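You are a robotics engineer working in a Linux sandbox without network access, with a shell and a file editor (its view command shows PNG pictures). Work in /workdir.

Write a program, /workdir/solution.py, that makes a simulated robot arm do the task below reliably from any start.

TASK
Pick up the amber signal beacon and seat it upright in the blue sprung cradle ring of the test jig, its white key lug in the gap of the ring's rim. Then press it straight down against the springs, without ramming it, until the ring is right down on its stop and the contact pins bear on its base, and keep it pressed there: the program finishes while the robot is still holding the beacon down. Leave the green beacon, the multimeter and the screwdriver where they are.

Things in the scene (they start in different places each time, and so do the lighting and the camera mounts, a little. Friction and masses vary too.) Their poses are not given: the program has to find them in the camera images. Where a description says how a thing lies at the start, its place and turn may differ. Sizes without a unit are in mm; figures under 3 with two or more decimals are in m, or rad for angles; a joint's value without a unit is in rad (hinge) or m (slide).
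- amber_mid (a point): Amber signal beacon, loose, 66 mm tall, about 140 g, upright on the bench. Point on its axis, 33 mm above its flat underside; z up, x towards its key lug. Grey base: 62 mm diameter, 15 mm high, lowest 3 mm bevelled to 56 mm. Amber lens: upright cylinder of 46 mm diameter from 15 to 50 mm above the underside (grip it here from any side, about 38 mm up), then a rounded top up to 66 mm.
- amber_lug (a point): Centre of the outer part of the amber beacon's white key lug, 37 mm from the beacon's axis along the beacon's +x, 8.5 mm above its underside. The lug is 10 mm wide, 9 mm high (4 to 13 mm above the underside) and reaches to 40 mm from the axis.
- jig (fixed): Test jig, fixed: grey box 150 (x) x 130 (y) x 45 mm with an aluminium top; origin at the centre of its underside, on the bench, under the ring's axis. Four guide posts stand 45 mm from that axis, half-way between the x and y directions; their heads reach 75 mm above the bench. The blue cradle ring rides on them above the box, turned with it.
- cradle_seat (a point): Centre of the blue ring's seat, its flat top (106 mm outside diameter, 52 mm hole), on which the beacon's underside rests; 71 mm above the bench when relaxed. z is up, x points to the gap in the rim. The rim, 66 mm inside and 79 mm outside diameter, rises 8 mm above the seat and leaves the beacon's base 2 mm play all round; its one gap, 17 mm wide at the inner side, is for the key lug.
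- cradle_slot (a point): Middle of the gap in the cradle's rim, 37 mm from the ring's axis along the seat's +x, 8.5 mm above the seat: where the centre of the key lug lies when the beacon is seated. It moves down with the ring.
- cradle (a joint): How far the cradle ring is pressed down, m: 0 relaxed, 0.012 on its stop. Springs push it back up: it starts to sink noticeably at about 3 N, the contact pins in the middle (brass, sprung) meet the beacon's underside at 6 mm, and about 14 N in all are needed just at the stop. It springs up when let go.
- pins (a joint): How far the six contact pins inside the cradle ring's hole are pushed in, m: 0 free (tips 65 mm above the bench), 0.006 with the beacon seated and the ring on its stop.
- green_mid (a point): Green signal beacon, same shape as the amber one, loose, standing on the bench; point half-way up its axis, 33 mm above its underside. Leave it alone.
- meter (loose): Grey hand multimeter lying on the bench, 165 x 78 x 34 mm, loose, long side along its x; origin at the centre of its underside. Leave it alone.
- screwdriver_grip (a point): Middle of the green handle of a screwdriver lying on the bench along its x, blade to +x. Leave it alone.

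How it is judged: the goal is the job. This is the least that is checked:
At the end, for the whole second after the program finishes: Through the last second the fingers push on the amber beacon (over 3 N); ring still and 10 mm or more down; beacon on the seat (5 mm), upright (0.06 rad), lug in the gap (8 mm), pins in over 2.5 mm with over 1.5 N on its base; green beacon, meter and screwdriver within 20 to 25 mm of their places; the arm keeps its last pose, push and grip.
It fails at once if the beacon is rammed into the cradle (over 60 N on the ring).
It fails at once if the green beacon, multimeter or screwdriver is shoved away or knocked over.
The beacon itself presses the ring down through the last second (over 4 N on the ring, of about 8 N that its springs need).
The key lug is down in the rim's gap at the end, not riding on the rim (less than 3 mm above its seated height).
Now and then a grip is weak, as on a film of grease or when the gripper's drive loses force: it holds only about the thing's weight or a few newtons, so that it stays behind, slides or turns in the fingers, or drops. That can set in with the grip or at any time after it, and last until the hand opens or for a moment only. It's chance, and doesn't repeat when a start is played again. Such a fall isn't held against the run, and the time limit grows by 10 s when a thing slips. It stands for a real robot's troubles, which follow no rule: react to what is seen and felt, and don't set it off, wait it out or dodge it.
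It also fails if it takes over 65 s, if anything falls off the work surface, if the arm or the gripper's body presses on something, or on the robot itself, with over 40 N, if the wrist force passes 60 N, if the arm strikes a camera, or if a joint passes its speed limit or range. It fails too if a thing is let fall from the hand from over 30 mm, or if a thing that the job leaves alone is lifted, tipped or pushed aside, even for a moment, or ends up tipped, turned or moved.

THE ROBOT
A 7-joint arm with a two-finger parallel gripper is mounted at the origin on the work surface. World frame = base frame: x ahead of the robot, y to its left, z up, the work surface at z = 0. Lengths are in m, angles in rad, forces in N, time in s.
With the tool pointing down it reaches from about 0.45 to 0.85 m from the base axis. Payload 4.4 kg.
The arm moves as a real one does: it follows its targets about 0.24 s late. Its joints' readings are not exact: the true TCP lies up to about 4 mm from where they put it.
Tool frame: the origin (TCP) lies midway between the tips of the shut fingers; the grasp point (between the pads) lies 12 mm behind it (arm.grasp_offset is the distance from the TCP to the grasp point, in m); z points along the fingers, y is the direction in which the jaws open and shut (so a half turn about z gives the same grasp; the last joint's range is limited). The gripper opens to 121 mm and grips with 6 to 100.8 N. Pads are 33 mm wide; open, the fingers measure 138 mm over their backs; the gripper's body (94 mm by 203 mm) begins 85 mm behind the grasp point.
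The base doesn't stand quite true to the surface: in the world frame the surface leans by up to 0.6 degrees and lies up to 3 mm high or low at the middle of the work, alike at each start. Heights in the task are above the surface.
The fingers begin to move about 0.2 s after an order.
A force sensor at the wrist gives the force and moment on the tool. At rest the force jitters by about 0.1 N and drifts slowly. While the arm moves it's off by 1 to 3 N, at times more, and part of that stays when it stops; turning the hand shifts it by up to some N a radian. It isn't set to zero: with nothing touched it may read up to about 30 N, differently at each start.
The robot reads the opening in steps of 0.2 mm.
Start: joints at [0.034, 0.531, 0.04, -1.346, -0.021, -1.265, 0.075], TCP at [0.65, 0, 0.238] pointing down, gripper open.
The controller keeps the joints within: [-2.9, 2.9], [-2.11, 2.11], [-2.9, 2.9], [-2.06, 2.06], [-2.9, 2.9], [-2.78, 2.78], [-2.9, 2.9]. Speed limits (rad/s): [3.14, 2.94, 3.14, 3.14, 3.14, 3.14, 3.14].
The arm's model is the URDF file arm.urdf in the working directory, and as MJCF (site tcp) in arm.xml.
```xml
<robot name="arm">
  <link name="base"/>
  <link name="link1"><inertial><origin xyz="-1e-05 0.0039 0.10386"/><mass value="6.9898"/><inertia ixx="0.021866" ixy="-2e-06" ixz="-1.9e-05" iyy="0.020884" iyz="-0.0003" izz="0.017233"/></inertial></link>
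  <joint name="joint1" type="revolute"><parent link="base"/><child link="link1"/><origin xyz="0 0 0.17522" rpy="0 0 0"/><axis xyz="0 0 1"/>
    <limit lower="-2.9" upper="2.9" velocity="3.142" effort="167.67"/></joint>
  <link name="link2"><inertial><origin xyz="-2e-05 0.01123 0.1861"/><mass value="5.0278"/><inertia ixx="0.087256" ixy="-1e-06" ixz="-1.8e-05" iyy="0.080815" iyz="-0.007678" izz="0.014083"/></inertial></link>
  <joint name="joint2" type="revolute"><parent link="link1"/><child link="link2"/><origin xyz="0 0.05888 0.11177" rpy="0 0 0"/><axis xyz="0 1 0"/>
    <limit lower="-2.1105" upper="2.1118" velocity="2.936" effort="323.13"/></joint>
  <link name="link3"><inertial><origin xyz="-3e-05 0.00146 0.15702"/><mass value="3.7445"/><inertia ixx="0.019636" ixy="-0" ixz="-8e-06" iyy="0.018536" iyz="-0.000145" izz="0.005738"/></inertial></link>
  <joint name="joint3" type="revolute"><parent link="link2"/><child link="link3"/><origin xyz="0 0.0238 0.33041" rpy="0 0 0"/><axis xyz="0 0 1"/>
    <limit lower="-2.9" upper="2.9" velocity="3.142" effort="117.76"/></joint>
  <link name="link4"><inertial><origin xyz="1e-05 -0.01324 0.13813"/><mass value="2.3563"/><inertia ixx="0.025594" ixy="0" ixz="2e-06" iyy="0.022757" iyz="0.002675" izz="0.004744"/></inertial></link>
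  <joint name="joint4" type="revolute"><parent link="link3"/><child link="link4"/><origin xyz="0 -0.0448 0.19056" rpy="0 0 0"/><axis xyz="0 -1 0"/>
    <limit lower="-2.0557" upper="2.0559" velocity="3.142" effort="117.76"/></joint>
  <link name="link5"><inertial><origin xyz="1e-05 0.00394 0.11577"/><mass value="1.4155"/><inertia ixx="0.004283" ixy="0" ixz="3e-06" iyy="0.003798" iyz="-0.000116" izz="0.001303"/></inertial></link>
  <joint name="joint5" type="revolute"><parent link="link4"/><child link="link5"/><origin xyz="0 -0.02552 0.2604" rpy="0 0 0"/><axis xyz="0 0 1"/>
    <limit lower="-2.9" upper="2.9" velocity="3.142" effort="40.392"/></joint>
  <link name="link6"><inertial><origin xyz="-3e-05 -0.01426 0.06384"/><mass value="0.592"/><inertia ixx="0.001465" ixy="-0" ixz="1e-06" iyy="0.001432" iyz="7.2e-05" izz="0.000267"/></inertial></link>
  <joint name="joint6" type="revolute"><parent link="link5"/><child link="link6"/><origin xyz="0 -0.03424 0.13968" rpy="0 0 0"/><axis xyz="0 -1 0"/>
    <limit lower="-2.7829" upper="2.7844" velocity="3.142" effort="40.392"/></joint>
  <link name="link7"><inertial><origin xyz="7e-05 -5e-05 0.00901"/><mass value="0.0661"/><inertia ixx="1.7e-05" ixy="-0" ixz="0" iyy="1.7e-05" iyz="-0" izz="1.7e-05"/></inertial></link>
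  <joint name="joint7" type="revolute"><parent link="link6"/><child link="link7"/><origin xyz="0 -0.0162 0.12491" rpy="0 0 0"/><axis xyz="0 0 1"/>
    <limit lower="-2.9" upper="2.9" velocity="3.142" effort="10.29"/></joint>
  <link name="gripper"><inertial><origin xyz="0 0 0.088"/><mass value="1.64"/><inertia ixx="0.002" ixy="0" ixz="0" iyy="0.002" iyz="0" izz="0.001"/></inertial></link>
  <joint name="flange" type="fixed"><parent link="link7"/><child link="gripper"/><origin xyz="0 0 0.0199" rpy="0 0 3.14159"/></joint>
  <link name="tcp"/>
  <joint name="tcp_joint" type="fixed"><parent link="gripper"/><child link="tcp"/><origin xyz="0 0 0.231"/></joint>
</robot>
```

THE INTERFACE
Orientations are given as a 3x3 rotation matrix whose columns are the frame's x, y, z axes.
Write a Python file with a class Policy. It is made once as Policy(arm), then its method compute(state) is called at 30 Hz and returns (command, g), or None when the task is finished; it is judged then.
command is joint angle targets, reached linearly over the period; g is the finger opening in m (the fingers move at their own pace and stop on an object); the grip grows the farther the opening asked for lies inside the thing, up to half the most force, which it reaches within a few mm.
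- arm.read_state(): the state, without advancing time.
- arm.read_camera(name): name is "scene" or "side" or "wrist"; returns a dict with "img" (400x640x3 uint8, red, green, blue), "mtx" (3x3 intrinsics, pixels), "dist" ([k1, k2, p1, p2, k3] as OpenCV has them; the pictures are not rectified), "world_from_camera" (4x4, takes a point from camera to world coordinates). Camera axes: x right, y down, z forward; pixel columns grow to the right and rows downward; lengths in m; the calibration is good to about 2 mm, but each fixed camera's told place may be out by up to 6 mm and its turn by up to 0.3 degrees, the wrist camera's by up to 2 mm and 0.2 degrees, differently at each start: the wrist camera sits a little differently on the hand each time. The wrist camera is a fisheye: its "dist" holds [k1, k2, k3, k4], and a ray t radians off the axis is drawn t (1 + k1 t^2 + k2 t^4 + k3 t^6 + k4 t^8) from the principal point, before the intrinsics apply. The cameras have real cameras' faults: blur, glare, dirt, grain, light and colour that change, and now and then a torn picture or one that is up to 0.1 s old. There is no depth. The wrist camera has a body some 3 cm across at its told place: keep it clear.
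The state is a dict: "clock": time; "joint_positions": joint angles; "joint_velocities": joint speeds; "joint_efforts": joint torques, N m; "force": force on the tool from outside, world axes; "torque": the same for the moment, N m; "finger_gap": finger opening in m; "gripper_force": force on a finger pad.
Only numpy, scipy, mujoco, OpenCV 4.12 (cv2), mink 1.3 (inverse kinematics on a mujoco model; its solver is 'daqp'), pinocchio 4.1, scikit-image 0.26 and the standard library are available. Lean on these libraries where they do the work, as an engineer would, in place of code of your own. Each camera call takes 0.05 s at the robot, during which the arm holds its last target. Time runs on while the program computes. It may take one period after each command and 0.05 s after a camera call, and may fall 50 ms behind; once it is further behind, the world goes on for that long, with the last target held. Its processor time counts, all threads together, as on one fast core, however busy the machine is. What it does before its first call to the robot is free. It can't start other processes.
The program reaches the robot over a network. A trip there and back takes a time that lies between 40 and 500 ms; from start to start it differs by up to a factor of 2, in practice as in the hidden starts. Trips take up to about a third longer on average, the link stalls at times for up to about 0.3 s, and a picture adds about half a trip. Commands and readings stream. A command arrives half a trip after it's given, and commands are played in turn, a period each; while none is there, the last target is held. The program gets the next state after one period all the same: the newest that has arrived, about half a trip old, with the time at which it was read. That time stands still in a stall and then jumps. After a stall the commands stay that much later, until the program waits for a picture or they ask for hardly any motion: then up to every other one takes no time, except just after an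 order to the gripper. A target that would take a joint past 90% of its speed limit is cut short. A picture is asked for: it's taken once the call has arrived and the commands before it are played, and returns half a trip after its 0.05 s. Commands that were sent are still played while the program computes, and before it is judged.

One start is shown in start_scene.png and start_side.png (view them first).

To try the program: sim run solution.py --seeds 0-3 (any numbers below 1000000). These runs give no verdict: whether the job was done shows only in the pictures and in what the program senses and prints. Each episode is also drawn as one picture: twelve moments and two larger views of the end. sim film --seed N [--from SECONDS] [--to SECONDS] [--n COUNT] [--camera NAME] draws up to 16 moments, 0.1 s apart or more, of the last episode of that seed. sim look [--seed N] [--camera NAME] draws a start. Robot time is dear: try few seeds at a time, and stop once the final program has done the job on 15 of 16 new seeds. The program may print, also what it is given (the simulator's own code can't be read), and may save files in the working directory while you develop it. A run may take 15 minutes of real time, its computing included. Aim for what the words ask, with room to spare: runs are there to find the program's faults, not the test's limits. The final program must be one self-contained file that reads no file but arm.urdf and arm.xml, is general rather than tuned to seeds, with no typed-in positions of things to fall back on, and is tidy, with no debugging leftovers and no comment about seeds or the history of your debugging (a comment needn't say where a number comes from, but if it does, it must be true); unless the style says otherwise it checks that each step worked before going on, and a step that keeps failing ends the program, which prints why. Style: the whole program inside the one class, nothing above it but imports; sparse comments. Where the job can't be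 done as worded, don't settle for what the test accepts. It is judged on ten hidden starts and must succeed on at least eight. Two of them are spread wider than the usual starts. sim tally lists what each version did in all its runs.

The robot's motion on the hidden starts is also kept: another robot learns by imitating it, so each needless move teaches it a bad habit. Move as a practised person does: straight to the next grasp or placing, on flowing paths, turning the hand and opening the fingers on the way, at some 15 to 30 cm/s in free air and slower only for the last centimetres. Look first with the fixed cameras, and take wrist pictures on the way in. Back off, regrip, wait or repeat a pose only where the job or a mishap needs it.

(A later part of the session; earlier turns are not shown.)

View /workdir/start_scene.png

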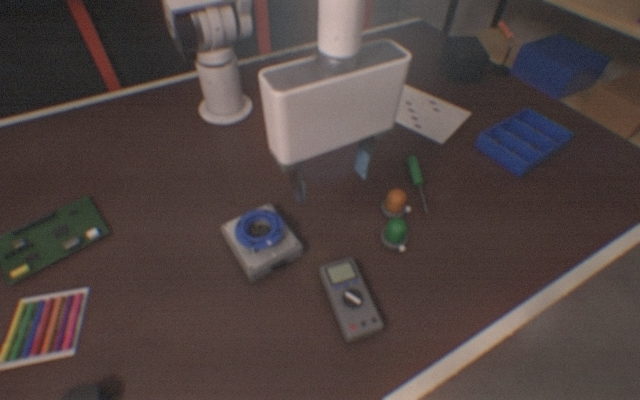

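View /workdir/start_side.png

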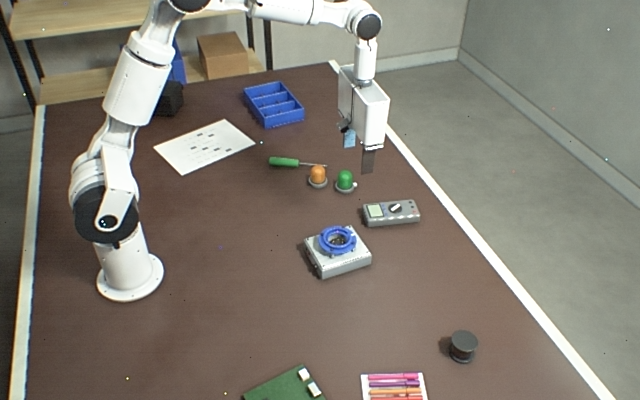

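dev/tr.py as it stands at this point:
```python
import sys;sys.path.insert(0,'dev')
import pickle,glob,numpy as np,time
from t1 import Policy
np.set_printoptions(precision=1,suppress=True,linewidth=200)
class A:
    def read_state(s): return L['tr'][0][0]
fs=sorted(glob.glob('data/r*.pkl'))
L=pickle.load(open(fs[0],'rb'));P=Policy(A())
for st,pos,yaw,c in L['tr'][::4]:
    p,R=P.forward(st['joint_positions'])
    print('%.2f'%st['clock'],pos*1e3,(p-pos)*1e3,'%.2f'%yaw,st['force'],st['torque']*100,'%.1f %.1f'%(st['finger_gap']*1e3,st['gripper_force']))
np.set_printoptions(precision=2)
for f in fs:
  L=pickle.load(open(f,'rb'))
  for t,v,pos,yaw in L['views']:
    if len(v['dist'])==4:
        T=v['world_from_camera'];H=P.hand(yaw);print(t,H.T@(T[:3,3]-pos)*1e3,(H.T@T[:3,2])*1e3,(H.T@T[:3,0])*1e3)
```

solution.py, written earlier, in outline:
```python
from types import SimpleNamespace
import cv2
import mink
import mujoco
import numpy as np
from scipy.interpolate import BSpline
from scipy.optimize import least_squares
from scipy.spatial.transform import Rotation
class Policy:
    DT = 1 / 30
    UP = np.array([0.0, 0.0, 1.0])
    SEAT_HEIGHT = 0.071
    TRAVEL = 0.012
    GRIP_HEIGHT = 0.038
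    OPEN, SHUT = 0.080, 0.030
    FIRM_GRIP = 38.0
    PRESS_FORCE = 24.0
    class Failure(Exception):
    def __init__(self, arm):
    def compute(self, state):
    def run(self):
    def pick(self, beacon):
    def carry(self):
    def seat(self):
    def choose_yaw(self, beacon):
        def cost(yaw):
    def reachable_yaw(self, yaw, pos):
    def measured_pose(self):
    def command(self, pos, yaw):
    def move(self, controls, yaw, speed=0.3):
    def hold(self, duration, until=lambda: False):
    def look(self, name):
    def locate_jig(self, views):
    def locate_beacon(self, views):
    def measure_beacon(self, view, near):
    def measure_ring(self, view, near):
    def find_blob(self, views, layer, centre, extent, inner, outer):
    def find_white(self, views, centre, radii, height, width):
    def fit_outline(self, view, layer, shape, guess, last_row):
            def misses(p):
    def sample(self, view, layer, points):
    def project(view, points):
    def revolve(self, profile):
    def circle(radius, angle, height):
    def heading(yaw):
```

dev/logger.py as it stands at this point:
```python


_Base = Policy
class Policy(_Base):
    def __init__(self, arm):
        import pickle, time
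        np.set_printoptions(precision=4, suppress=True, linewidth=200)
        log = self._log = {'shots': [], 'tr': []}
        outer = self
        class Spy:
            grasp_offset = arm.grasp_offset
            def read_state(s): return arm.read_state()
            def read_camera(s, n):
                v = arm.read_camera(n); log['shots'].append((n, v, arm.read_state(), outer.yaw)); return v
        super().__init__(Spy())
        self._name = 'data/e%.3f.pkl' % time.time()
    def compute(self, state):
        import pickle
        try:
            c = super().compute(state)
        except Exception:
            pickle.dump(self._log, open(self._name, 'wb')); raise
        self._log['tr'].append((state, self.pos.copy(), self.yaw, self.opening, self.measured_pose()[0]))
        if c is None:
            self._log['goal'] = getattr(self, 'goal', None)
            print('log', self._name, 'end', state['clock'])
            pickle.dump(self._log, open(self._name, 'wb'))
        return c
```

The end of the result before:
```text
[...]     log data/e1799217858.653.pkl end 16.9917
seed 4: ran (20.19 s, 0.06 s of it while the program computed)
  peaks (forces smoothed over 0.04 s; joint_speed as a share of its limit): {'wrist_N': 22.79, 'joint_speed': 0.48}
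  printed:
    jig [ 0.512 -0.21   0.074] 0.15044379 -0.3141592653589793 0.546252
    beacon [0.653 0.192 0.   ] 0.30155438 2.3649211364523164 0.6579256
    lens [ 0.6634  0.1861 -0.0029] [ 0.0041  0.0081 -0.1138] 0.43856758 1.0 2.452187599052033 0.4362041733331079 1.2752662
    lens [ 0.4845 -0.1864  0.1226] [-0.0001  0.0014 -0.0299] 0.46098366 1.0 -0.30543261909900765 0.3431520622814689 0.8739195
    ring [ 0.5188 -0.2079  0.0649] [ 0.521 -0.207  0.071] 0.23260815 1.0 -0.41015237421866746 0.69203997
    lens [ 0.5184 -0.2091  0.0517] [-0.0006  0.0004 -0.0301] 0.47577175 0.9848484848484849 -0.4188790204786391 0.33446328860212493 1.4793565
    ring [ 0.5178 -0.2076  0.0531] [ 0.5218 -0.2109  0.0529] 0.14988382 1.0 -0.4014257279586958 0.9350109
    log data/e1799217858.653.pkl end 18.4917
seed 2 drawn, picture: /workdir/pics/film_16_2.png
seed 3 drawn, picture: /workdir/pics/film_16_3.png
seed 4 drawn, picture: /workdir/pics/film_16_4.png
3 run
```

```bash
cd /workdir; sed -i "s/'data\/e%.3f.pkl' % time.time()/'data\/e%s.pkl' % __import__('os').urandom(3).hex()/" dev/logger.py
cat > dev/tr.py <<'E'
import sys,pickle,numpy as np
np.set_printoptions(precision=2,suppress=True,linewidth=200)
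L=pickle.load(open(sys.argv[1],'rb'));t0=float(sys.argv[2]);k=int(sys.argv[3]);g=L['goal'] if L.get('goal') is not None else 0
t1=float(sys.argv[4]) if len(sys.argv)>4 else 99
for st,pos,yaw,op,m in L['tr'][::k]:
    if t0<st['clock']<t1: print('%.2f'%st['clock'],'cmd',(pos-g)*1e3,'meas',(m-g)*1e3,st['force'],'%.1f %.1f'%(st['finger_gap']*1e3,st['gripper_force']))
E
python dev/tr.py data/e1799217858.653.pkl 7 4
```

View /workdir/pics/film_16_4.png

```text
7.08 cmd [-21.76   9.99  51.25] meas [-30.86  14.42  56.68] [ -0.4   -2.2  -10.23] 45.1 50.4
7.22 cmd [-10.8    4.96  42.51] meas [-30.7   14.16  56.62] [ -0.67  -2.26 -10.23] 45.1 50.4
7.36 cmd [-2.41  1.11 30.92] meas [-27.81  13.37  55.46] [-1.01 -1.77 -9.69] 45.1 50.4
7.50 cmd [-0.04  0.02 21.47] meas [-20.66  10.19  50.3 ] [ -0.17  -2.14 -10.09] 45.1 50.4
7.63 cmd [ 0.    0.   18.67] meas [-11.66   5.67  41.81] [  0.28  -2.84 -10.02] 45.1 50.4
7.77 cmd [ 0.  0. 16.] meas [-4.99  2.52 31.24] [ -0.65  -2.26 -10.9 ] 45.1 50.4
7.90 cmd [ 0.    0.   13.33] meas [-2.22  1.   23.54] [ -1.13  -3.03 -10.82] 45.1 50.4
8.03 cmd [ 0.    0.   10.67] meas [-0.3   0.31 20.34] [ -0.3   -2.55 -10.09] 45.1 50.4
8.16 cmd [0. 0. 8.] meas [ 0.62  0.02 17.71] [ -0.16  -2.52 -10.  ] 45.1 50.4
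8.29 cmd [0.   0.   5.33] meas [ 0.34  0.02 14.59] [ -0.62  -2.21 -10.37] 45.1 50.4
8.43 cmd [0.   0.   2.67] meas [ 0.17  0.03 11.42] [ -0.05  -2.66 -10.36] 45.1 50.4
8.56 cmd [0.  0.  1.2] meas [0.1  0.02 8.77] [ -0.07  -2.54 -10.56] 45.1 50.4
8.69 cmd [0.   0.   0.93] meas [ 0.03 -0.05  6.03] [ -0.18  -2.7  -10.52] 45.1 50.4
8.82 cmd [0.   0.   0.67] meas [-0.01 -0.01  3.4 ] [ -0.21  -2.77 -10.46] 45.1 50.4
8.96 cmd [0.  0.  0.4] meas [-0.1  -0.02  1.87] [ -0.46  -2.35 -10.44] 45.1 50.4
9.10 cmd [0.   0.   0.13] meas [-0.07 -0.02  1.2 ] [ -0.41  -2.23 -10.23] 45.1 50.4
9.23 cmd [ 0.    0.   -0.13] meas [-0.07 -0.03  0.84] [ -0.45  -2.12 -10.17] 45.1 50.4
9.37 cmd [ 0.   0.  -0.4] meas [-0.07 -0.06  0.52] [ -0.58  -1.95 -10.27] 45.1 50.4
9.50 cmd [ 0.    0.   -0.67] meas [-0.06 -0.04  0.22] [ -0.49  -2.07 -10.22] 45.1 50.4
9.62 cmd [ 0.    0.   -0.93] meas [-0.07 -0.06 -0.02] [ -0.7   -2.07 -10.16] 45.1 50.4
9.76 cmd [ 0.   0.  -1.2] meas [-0.07 -0.05 -0.33] [-0.84 -2.13 -9.99] 45.1 50.4
9.88 cmd [ 0.    0.   -1.47] meas [-0.06 -0.05 -0.55] [ -0.7   -1.86 -10.1 ] 45.1 50.4
10.03 cmd [ 0.    0.   -1.73] meas [-0.05 -0.05 -0.83] [-0.93 -1.8  -9.73] 45.1 50.4
10.16 cmd [ 0.  0. -2.] meas [-0.08 -0.05 -1.14] [ -0.86  -1.8  -10.05] 45.1 50.4
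10.29 cmd [ 0.    0.   -2.27] meas [-0.04 -0.03 -1.41] [-1.05 -1.83 -9.56] 45.1 50.4
10.42 cmd [ 0.    0.   -2.53] meas [-0.07 -0.04 -1.51] [-1.82 -1.38 -7.66] 45.1 50.4
10.55 cmd [ 0.   0.  -2.8] meas [-0.07 -0.05 -1.78] [-1.63 -1.15 -7.76] 45.1 50.4
10.70 cmd [ 0.    0.   -3.07] meas [-0.05 -0.04 -2.15] [-1.51 -1.14 -7.51] 45.1 50.4
10.83 cmd [ 0.    0.   -3.33] meas [-0.08 -0.04 -2.45] [-1.88 -1.3  -7.23] 45.1 50.4
10.96 cmd [ 0.   0.  -3.6] meas [-0.05 -0.04 -2.71] [-1.78 -1.42 -7.17] 45.1 50.4
11.09 cmd [ 0.    0.   -3.87] meas [-0.05 -0.04 -2.98] [-1.99 -1.1  -7.01] 45.1 50.4
11.22 cmd [ 0.    0.   -4.13] meas [-0.05 -0.04 -3.25] [-1.79 -1.29 -6.84] 45.1 50.4
11.37 cmd [ 0.   0.  -4.4] meas [-0.04 -0.05 -3.52] [-1.93 -1.18 -6.68] 45.1 50.4
11.49 cmd [ 0.    0.   -4.67] meas [-0.07 -0.08 -3.8 ] [-2.18 -0.81 -6.67] 45.1 50.4
11.63 cmd [ 0.    0.   -4.93] meas [-0.03 -0.07 -4.06] [-2.16 -0.5  -6.58] 45.1 50.4
11.76 cmd [ 0.   0.  -5.2] meas [-0.03 -0.05 -4.3 ] [-1.99 -0.47 -6.26] 45.1 50.4
11.90 cmd [ 0.    0.   -5.47] meas [-0.04 -0.08 -4.58] [-2.14 -0.48 -6.  ] 45.1 50.4
12.03 cmd [ 0.    0.   -5.73] meas [-0.03 -0.06 -4.86] [-1.99 -0.53 -5.89] 45.1 50.4
12.16 cmd [ 0.  0. -6.] meas [-0.04 -0.06 -5.1 ] [-2.24 -0.59 -6.  ] 45.1 50.4
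12.29 cmd [ 0.    0.   -6.27] meas [-0.04 -0.04 -5.38] [-2.28 -0.77 -5.98] 45.1 50.4
12.43 cmd [ 0.    0.   -6.53] meas [-0.01 -0.06 -5.65] [-2.47 -0.94 -5.5 ] 45.1 50.4
12.56 cmd [ 0.   0.  -6.8] meas [-0.06 -0.06 -5.93] [-2.5  -0.93 -5.5 ] 45.1 50.4
12.69 cmd [ 0.    0.   -7.07] meas [-0.04 -0.04 -6.18] [-2.5  -0.9  -5.24] 45.1 50.4
12.82 cmd [ 0.    0.   -7.33] meas [-0.03 -0.04 -6.46] [-2.55 -0.77 -5.01] 45.1 50.4
12.97 cmd [ 0.   0.  -7.6] meas [-0.03 -0.07 -6.73] [-2.59 -1.03 -5.01] 45.1 50.4
13.09 cmd [ 0.    0.   -7.87] meas [-0.04 -0.06 -6.99] [-2.72 -0.61 -4.92] 45.1 50.4
13.22 cmd [ 0.    0.   -8.13] meas [-0.03 -0.04 -7.25] [-2.78 -0.8  -4.86] 45.1 50.4
13.36 cmd [ 0.   0.  -8.4] meas [-0.01 -0.03 -7.51] [-2.81 -0.93 -4.63] 45.1 50.4
13.49 cmd [ 0.    0.   -8.67] meas [-0.03 -0.04 -7.75] [-3.01 -0.63 -3.87] 45.1 50.4
13.62 cmd [ 0.    0.   -8.93] meas [-0.02 -0.04 -7.97] [-3.1  -0.76 -3.37] 45.1 50.4
13.76 cmd [ 0.   0.  -9.2] meas [-0.02 -0.04 -8.24] [-3.13 -0.54 -3.26] 45.1 50.4
13.89 cmd [ 0.    0.   -9.47] meas [-0.02 -0.01 -8.47] [-3.31 -0.57 -2.95] 45.1 50.4
14.03 cmd [ 0.    0.   -9.73] meas [-0.01 -0.03 -8.7 ] [-3.25 -0.46 -2.83] 45.1 50.4
14.15 cmd [  0.   0. -10.] meas [-0.02 -0.04 -8.93] [-3.32 -0.28 -2.32] 45.1 50.4
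14.29 cmd [  0.     0.   -10.27] meas [-0.01 -0.03 -9.17] [-3.44 -0.43 -2.23] 45.1 50.4
14.43 cmd [  0.     0.   -10.53] meas [-0.02 -0.04 -9.44] [-3.54 -0.24 -1.78] 45.1 50.4
14.57 cmd [  0.    0.  -10.8] meas [-0.01 -0.   -9.68] [-3.58 -0.14 -1.32] 45.1 50.4
14.68 cmd [  0.     0.   -11.07] meas [-0.01 -0.03 -9.86] [-3.65  0.19 -1.19] 45.1 50.4
14.83 cmd [  0.     0.   -11.33] meas [ -0.01  -0.03 -10.14] [-3.87 -0.01 -0.71] 45.1 50.4
14.96 cmd [  0.    0.  -11.6] meas [  0.    -0.03 -10.35] [-4.06  0.14 -0.37] 45.1 50.4
15.09 cmd [  0.     0.   -11.87] meas [ -0.01  -0.02 -10.6 ] [-4.31  0.26  0.  ] 45.1 50.4
15.22 cmd [  0.     0.   -12.13] meas [  0.    -0.04 -10.81] [-4.01  0.32  0.2 ] 45.1 50.4
15.35 cmd [  0.    0.  -12.4] meas [  0.    -0.05 -11.04] [-4.42  0.41  0.44] 45.1 50.4
15.49 cmd [  0.     0.   -12.67] meas [  0.01  -0.03 -11.3 ] [-4.29  0.5   1.2 ] 45.1 50.4
15.62 cmd [  0.     0.   -12.93] meas [  0.02  -0.02 -11.53] [-4.36  0.44  1.47] 45.1 50.4
15.77 cmd [  0.    0.  -13.2] meas [  0.01  -0.05 -11.79] [-4.39  0.88  1.83] 45.1 50.4
15.90 cmd [  0.     0.   -13.47] meas [  0.02  -0.01 -12.02] [-4.4   0.8   1.95] 45.1 50.4
16.03 cmd [  0.     0.   -13.73] meas [  0.01  -0.02 -12.26] [-4.6   0.7   2.41] 45.1 50.4
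16.16 cmd [  0.   0. -14.] meas [  0.01  -0.02 -12.49] [-4.85  0.84  2.64] 45.1 50.4
16.30 cmd [  0.     0.   -14.27] meas [  0.03  -0.03 -12.73] [-4.64  0.94  3.14] 45.1 50.4
16.43 cmd [  0.     0.   -14.53] meas [  0.02  -0.03 -12.97] [-4.75  0.73  3.32] 45.1 50.4
16.56 cmd [  0.    0.  -14.8] meas [  0.03  -0.02 -13.19] [-4.8   0.97  3.65] 45.1 50.4
16.69 cmd [  0.     0.   -15.07] meas [  0.01  -0.04 -13.45] [-4.95  0.82  3.91] 45.1 50.4
16.79 cmd [  0.     0.   -15.33] meas [  0.04  -0.04 -13.59] [-5.21  1.01  5.07] 45.1 50.4
16.96 cmd [  0.     0.   -15.53] meas [  0.02  -0.04 -13.64] [-6.21  1.98  8.05] 45.1 50.4
17.09 cmd [  0.     0.   -15.53] meas [  0.02  -0.02 -13.67] [-6.53  2.11  9.87] 45.1 50.4
17.22 cmd [  0.     0.   -15.53] meas [ -0.    -0.03 -13.72] [-7.12  2.61 12.15] 45.1 50.4
17.36 cmd [  0.     0.   -15.53] meas [  0.02   0.   -13.75] [-7.74  2.78 13.91] 45.1 50.4
17.49 cmd [  0.     0.   -15.53] meas [  0.01  -0.01 -13.76] [-7.69  2.79 14.09] 45.1 50.4
17.62 cmd [  0.     0.   -15.53] meas [  0.01  -0.01 -13.75] [-7.72  2.81 14.21] 45.1 50.4
17.77 cmd [  0.     0.   -15.53] meas [  0.02  -0.   -13.76] [-7.79  2.95 14.29] 45.1 50.4
17.89 cmd [  0.     0.   -15.53] meas [  0.01  -0.02 -13.76] [-7.96  3.08 14.28] 45.1 50.4
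18.03 cmd [  0.     0.   -15.53] meas [  0.03  -0.   -13.75] [-8.    2.9  14.46] 45.1 50.4
18.17 cmd [  0.     0.   -15.53] meas [  0.03  -0.01 -13.76] [-7.94  2.91 14.41] 45.1 50.4
18.30 cmd [  0.     0.   -15.53] meas [  0.01  -0.02 -13.77] [-7.99  2.98 14.47] 45.1 50.4
18.42 cmd [  0.     0.   -15.53] meas [  0.02  -0.02 -13.76] [-8.05  2.67 14.38] 45.1 50.4
```

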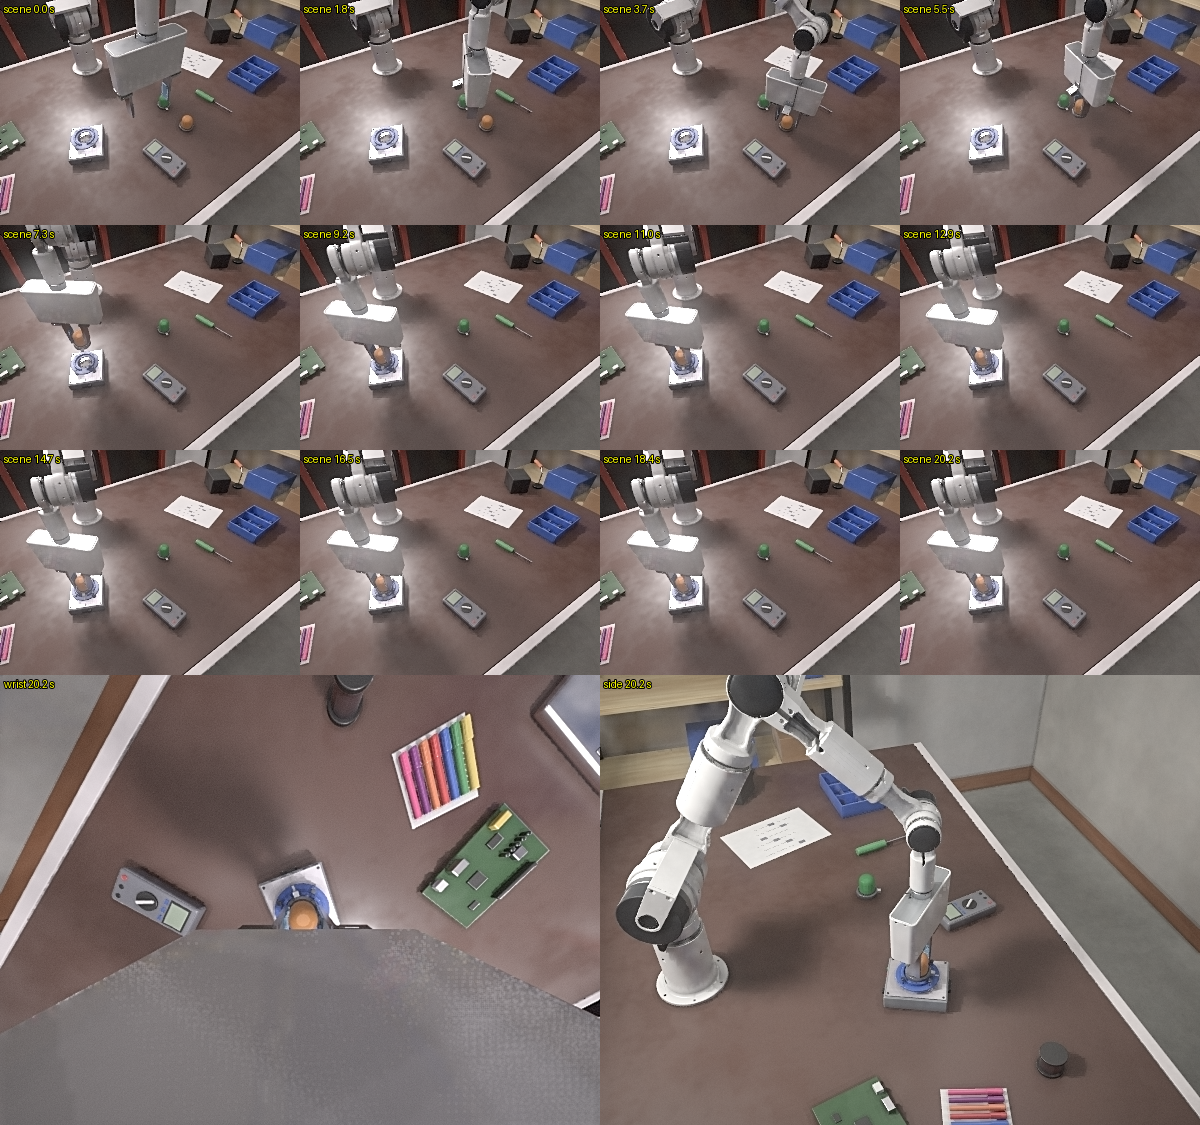

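```bash
cd /workdir; cat > dev/k.py <<'E'
import sys;sys.path.insert(0,'.')
import pickle,glob,numpy as np,mujoco,cv2
from solution import Policy
np.set_printoptions(precision=3,suppress=True,linewidth=200)
L=pickle.load(open('data/e1799217858.653.pkl','rb'))
class A:
    grasp_offset=.012
    def read_state(s): return st
    def read_camera(s,n): return d[n]
st=L['tr'][0][0];P=Policy(A())
for s,pos,yaw,op,m in L['tr']: q=P.command(pos,yaw)[0]
qm=np.mean([t[0]['joint_positions'] for t in L['tr'][-20:]],0)
F=np.mean([t[0]['force'] for t in L['tr'][-20:]],0)-[-.5,-2.1,-10.2]
def J(q):
    P.data.qpos[:]=q;mujoco.mj_forward(P.model,P.data);j=np.zeros((3,7));mujoco.mj_jacSite(P.model,P.data,j,None,0);return j
print(F,(qm-q)*1e3,J(q).T@F,J(q).T@F/(qm-q))
for x in (.4,.45,.5,.56,.65,.75):
    for i in range(30): q=P.command(np.array([x,0,.085]),0)[0]
    print(x,J(q)[2],q)
for f in sorted(glob.glob('data/p*.pkl')):
    d=pickle.load(open(f,'rb'));vs=[P.look('scene'),P.look('side')];o=[]
    for lay,z,a,b in(('amber',.039,0,.024),('blue',.074,.027,.052)):
      for V in (vs,vs[:1],vs[1:]):
        p,s=P.find_blob(V,lay,(.62,0,z),(.36,.52),a,b)
        lo=p[1]-.09;hi=p[1]+.09
        r=max([P.find_blob(V,lay,(.62,(u+w)/2,z),(.36,(w-u)/2),a,b) for u,w in((-.52,lo),(hi,.52))],key=lambda t:t[1])
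        o.append('%.2f/%.2f(%.2f,%.2f)'%(s,r[1],*r[0][:2]))
    print(*o)
E
python dev/k.py
```

```text
[-7.455  5.035 24.588] [-0.02  -2.284 -0.04   1.491  0.28  -3.693  0.021] [  1.878 -12.708  -0.004   2.103   0.454  -3.037   0.   ] [-95573.648   5563.673     93.928   1410.565   1620.217    822.501      0.   ]
0.4 [ 0.    -0.322 -0.174  0.213 -0.035 -0.     0.   ] [ 0.635  0.574 -0.754 -2.026  0.569 -0.76  -0.466]
0.45 [ 0.    -0.438 -0.078  0.251 -0.032 -0.    -0.   ] [ 0.235  0.427 -0.196 -2.026  0.126 -0.7   -0.04 ]
0.5 [ 0.    -0.499 -0.046  0.271 -0.034 -0.     0.   ] [ 0.046  0.445  0.04  -1.956 -0.026 -0.741  0.101]
0.56 [ 0.    -0.56  -0.053  0.292 -0.037  0.     0.   ] [ 0.04   0.53   0.04  -1.796 -0.028 -0.816  0.094]
0.65 [ 0.    -0.65  -0.064  0.325 -0.041  0.     0.   ] [ 0.034  0.664  0.04  -1.534 -0.031 -0.944  0.083]
0.75 [ 0.    -0.75  -0.078  0.361 -0.045  0.     0.   ] [ 0.031  0.834  0.04  -1.188 -0.033 -1.12   0.072]
0.29/0.04(0.42,0.38) 0.25/0.08(0.55,-0.52) 0.33/0.08(0.47,0.52) 0.17/0.05(0.55,0.52) 0.10/0.02(0.56,0.52) 0.27/0.08(0.55,0.52)
0.28/0.05(0.42,-0.50) 0.23/0.08(0.43,-0.51) 0.34/0.07(0.87,-0.09) 0.24/0.04(0.55,0.52) 0.22/0.02(0.57,-0.52) 0.27/0.08(0.55,0.52)
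0.34/0.04(0.55,0.31) 0.30/0.09(0.54,-0.52) 0.39/0.03(0.53,0.31) 0.23/0.04(0.57,0.52) 0.24/0.04(0.67,0.52) 0.22/0.06(0.56,0.52)
0.34/0.07(0.48,0.29) 0.31/0.09(0.52,0.30) 0.36/0.08(0.88,0.27) 0.22/0.04(0.56,0.52) 0.23/0.04(0.67,0.52) 0.21/0.06(0.56,0.52)
0.31/0.07(0.43,0.39) 0.32/0.11(0.52,0.52) 0.31/0.07(0.56,0.31) 0.15/0.03(0.56,0.52) 0.23/0.04(0.67,0.52) 0.11/0.05(0.56,0.52)
0.30/0.07(0.40,0.39) 0.32/0.07(0.53,-0.28) 0.28/0.11(0.73,0.40) 0.15/0.03(0.55,0.52) 0.07/0.02(0.57,-0.52) 0.23/0.04(0.55,0.52)
0.28/0.08(0.47,0.39) 0.23/0.08(0.47,0.39) 0.35/0.08(0.98,0.29) 0.17/0.04(0.56,0.52) 0.07/0.02(0.67,0.52) 0.28/0.06(0.56,0.52)
0.27/0.05(0.88,0.28) 0.25/0.07(0.54,-0.52) 0.29/0.10(0.88,0.28) 0.22/0.03(0.55,0.52) 0.20/0.03(0.58,-0.52) 0.27/0.05(0.55,0.52)
0.30/0.04(0.98,0.50) 0.29/0.09(0.98,0.51) 0.31/0.08(0.34,-0.52) 0.20/0.03(0.55,0.52) 0.23/0.03(0.67,0.52) 0.22/0.05(0.73,0.35)
0.34/0.03(0.48,0.34) 0.35/0.06(0.52,-0.52) 0.35/0.06(0.96,0.40) 0.21/0.05(0.56,0.52) 0.27/0.04(0.68,0.52) 0.27/0.08(0.62,0.52)
```

```bash
cd /workdir; cat > dev/k2.py <<'E'
import sys;sys.path.insert(0,'.')
import pickle,glob,numpy as np,mujoco,cv2,time
from solution import Policy
np.set_printoptions(precision=2,suppress=True,linewidth=200)
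L=pickle.load(open('data/e1799217858.653.pkl','rb'))
class A:
    grasp_offset=.012
    def read_state(s): return st
st=L['tr'][0][0]
for z in (.026,.08,.15):
  P=Policy(A());t=time.process_time()
  for x in (.55,.5,.48,.46,.44,.42,.4,.38,.36,.34):
    for i in range(30): q=P.command(np.array([x,0,z]),0)[0]
    P.state={'joint_positions':q};print(z,x,q,(P.measured_pose()[0]-P.pos)*1e3)
  print((time.process_time()-t)/300)
E
python dev/k2.py
```

```text
0.026 0.55 [ 0.04  0.6   0.04 -1.87 -0.04 -0.67  0.1 ] [ 0. -0.  0.]
0.026 0.5 [ 0.05  0.54  0.04 -2.   -0.04 -0.6   0.11] [ 0. -0.  0.]
0.026 0.48 [ 0.12  0.54 -0.06 -2.03  0.06 -0.58  0.03] [0. 0. 0.]
0.026 0.46 [ 0.26  0.56 -0.25 -2.03  0.24 -0.58 -0.15] [0.01 0.   0.  ]
0.026 0.44 [ 0.4   0.61 -0.44 -2.03  0.44 -0.6  -0.34] [0.02 0.   0.  ]
0.026 0.42 [ 0.53  0.68 -0.65 -2.03  0.67 -0.66 -0.56] [ 0.03 -0.    0.  ]
0.026 0.4 [ 0.67  0.83 -0.92 -2.03  0.96 -0.8  -0.84] [ 0.06 -0.    0.01]
0.026 0.38 [ 0.75  1.43 -1.56 -2.03  1.46 -1.49 -1.31] [11.4   7.68  1.04]
0.026 0.36 [ 0.72  1.55 -1.67 -2.02  1.49 -1.67 -1.41] [18.91 15.15 -0.94]
0.026 0.34 [-2.47 -0.46  2.87 -2.03  2.87  0.8  -2.52] [145.94   0.12  54.97]
0.00041766415333333327
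0.08 0.55 [ 0.04  0.52  0.04 -1.83 -0.03 -0.79  0.1 ] [0. 0. 0.]
0.08 0.5 [ 0.05  0.45  0.04 -1.96 -0.03 -0.73  0.1 ] [0. 0. 0.]
0.08 0.48 [ 0.05  0.43  0.04 -2.01 -0.03 -0.71  0.1 ] [0. 0. 0.]
0.08 0.46 [ 0.17  0.43 -0.11 -2.03  0.07 -0.69  0.01] [0.01 0.   0.  ]
0.08 0.44 [ 0.33  0.46 -0.32 -2.03  0.22 -0.69 -0.13] [ 0.02 -0.    0.  ]
0.08 0.42 [ 0.49  0.51 -0.54 -2.03  0.39 -0.71 -0.29] [0.03 0.   0.01]
0.08 0.4 [ 0.64  0.59 -0.77 -2.03  0.6  -0.76 -0.5 ] [0.04 0.   0.01]
0.08 0.38 [ 0.77  0.77 -1.06 -2.03  0.88 -0.9  -0.78] [0.08 0.   0.02]
0.08 0.36 [ 0.92  0.84 -1.18 -2.03  1.06 -0.9  -0.99] [52.98 36.44  7.89]
0.08 0.34 [ 1.36 -0.24 -1.08 -2.03 -2.87  0.73 -2.87] [ 57.82 187.4  290.65]
0.0004081769799999998
0.15 0.55 [ 0.04  0.43  0.04 -1.76 -0.02 -0.95  0.09] [0. 0. 0.]
0.15 0.5 [ 0.05  0.36  0.04 -1.89 -0.02 -0.9   0.09] [0. 0. 0.]
0.15 0.48 [ 0.05  0.32  0.04 -1.94 -0.02 -0.88  0.1 ] [0. 0. 0.]
0.15 0.46 [ 0.05  0.29  0.04 -1.98 -0.02 -0.87  0.1 ] [0. 0. 0.]
0.15 0.44 [ 0.08  0.26  0.01 -2.03 -0.   -0.85  0.09] [0. 0. 0.]
0.15 0.42 [ 0.27  0.28 -0.22 -2.03  0.08 -0.84  0.01] [0.01 0.   0.01]
0.15 0.4 [ 0.47  0.31 -0.46 -2.03  0.18 -0.84 -0.09] [ 0.02 -0.    0.01]
0.15 0.38 [ 0.67  0.37 -0.71 -2.03  0.32 -0.85 -0.22] [0.04 0.   0.02]
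0.15 0.36 [ 0.85  0.49 -0.99 -2.03  0.52 -0.9  -0.42] [ 0.06 -0.    0.03]
0.15 0.34 [ 0.94  0.75 -1.32 -2.03  0.85 -1.08 -0.79] [ 0.12 -0.    0.06]
0.00039329223000000044
```

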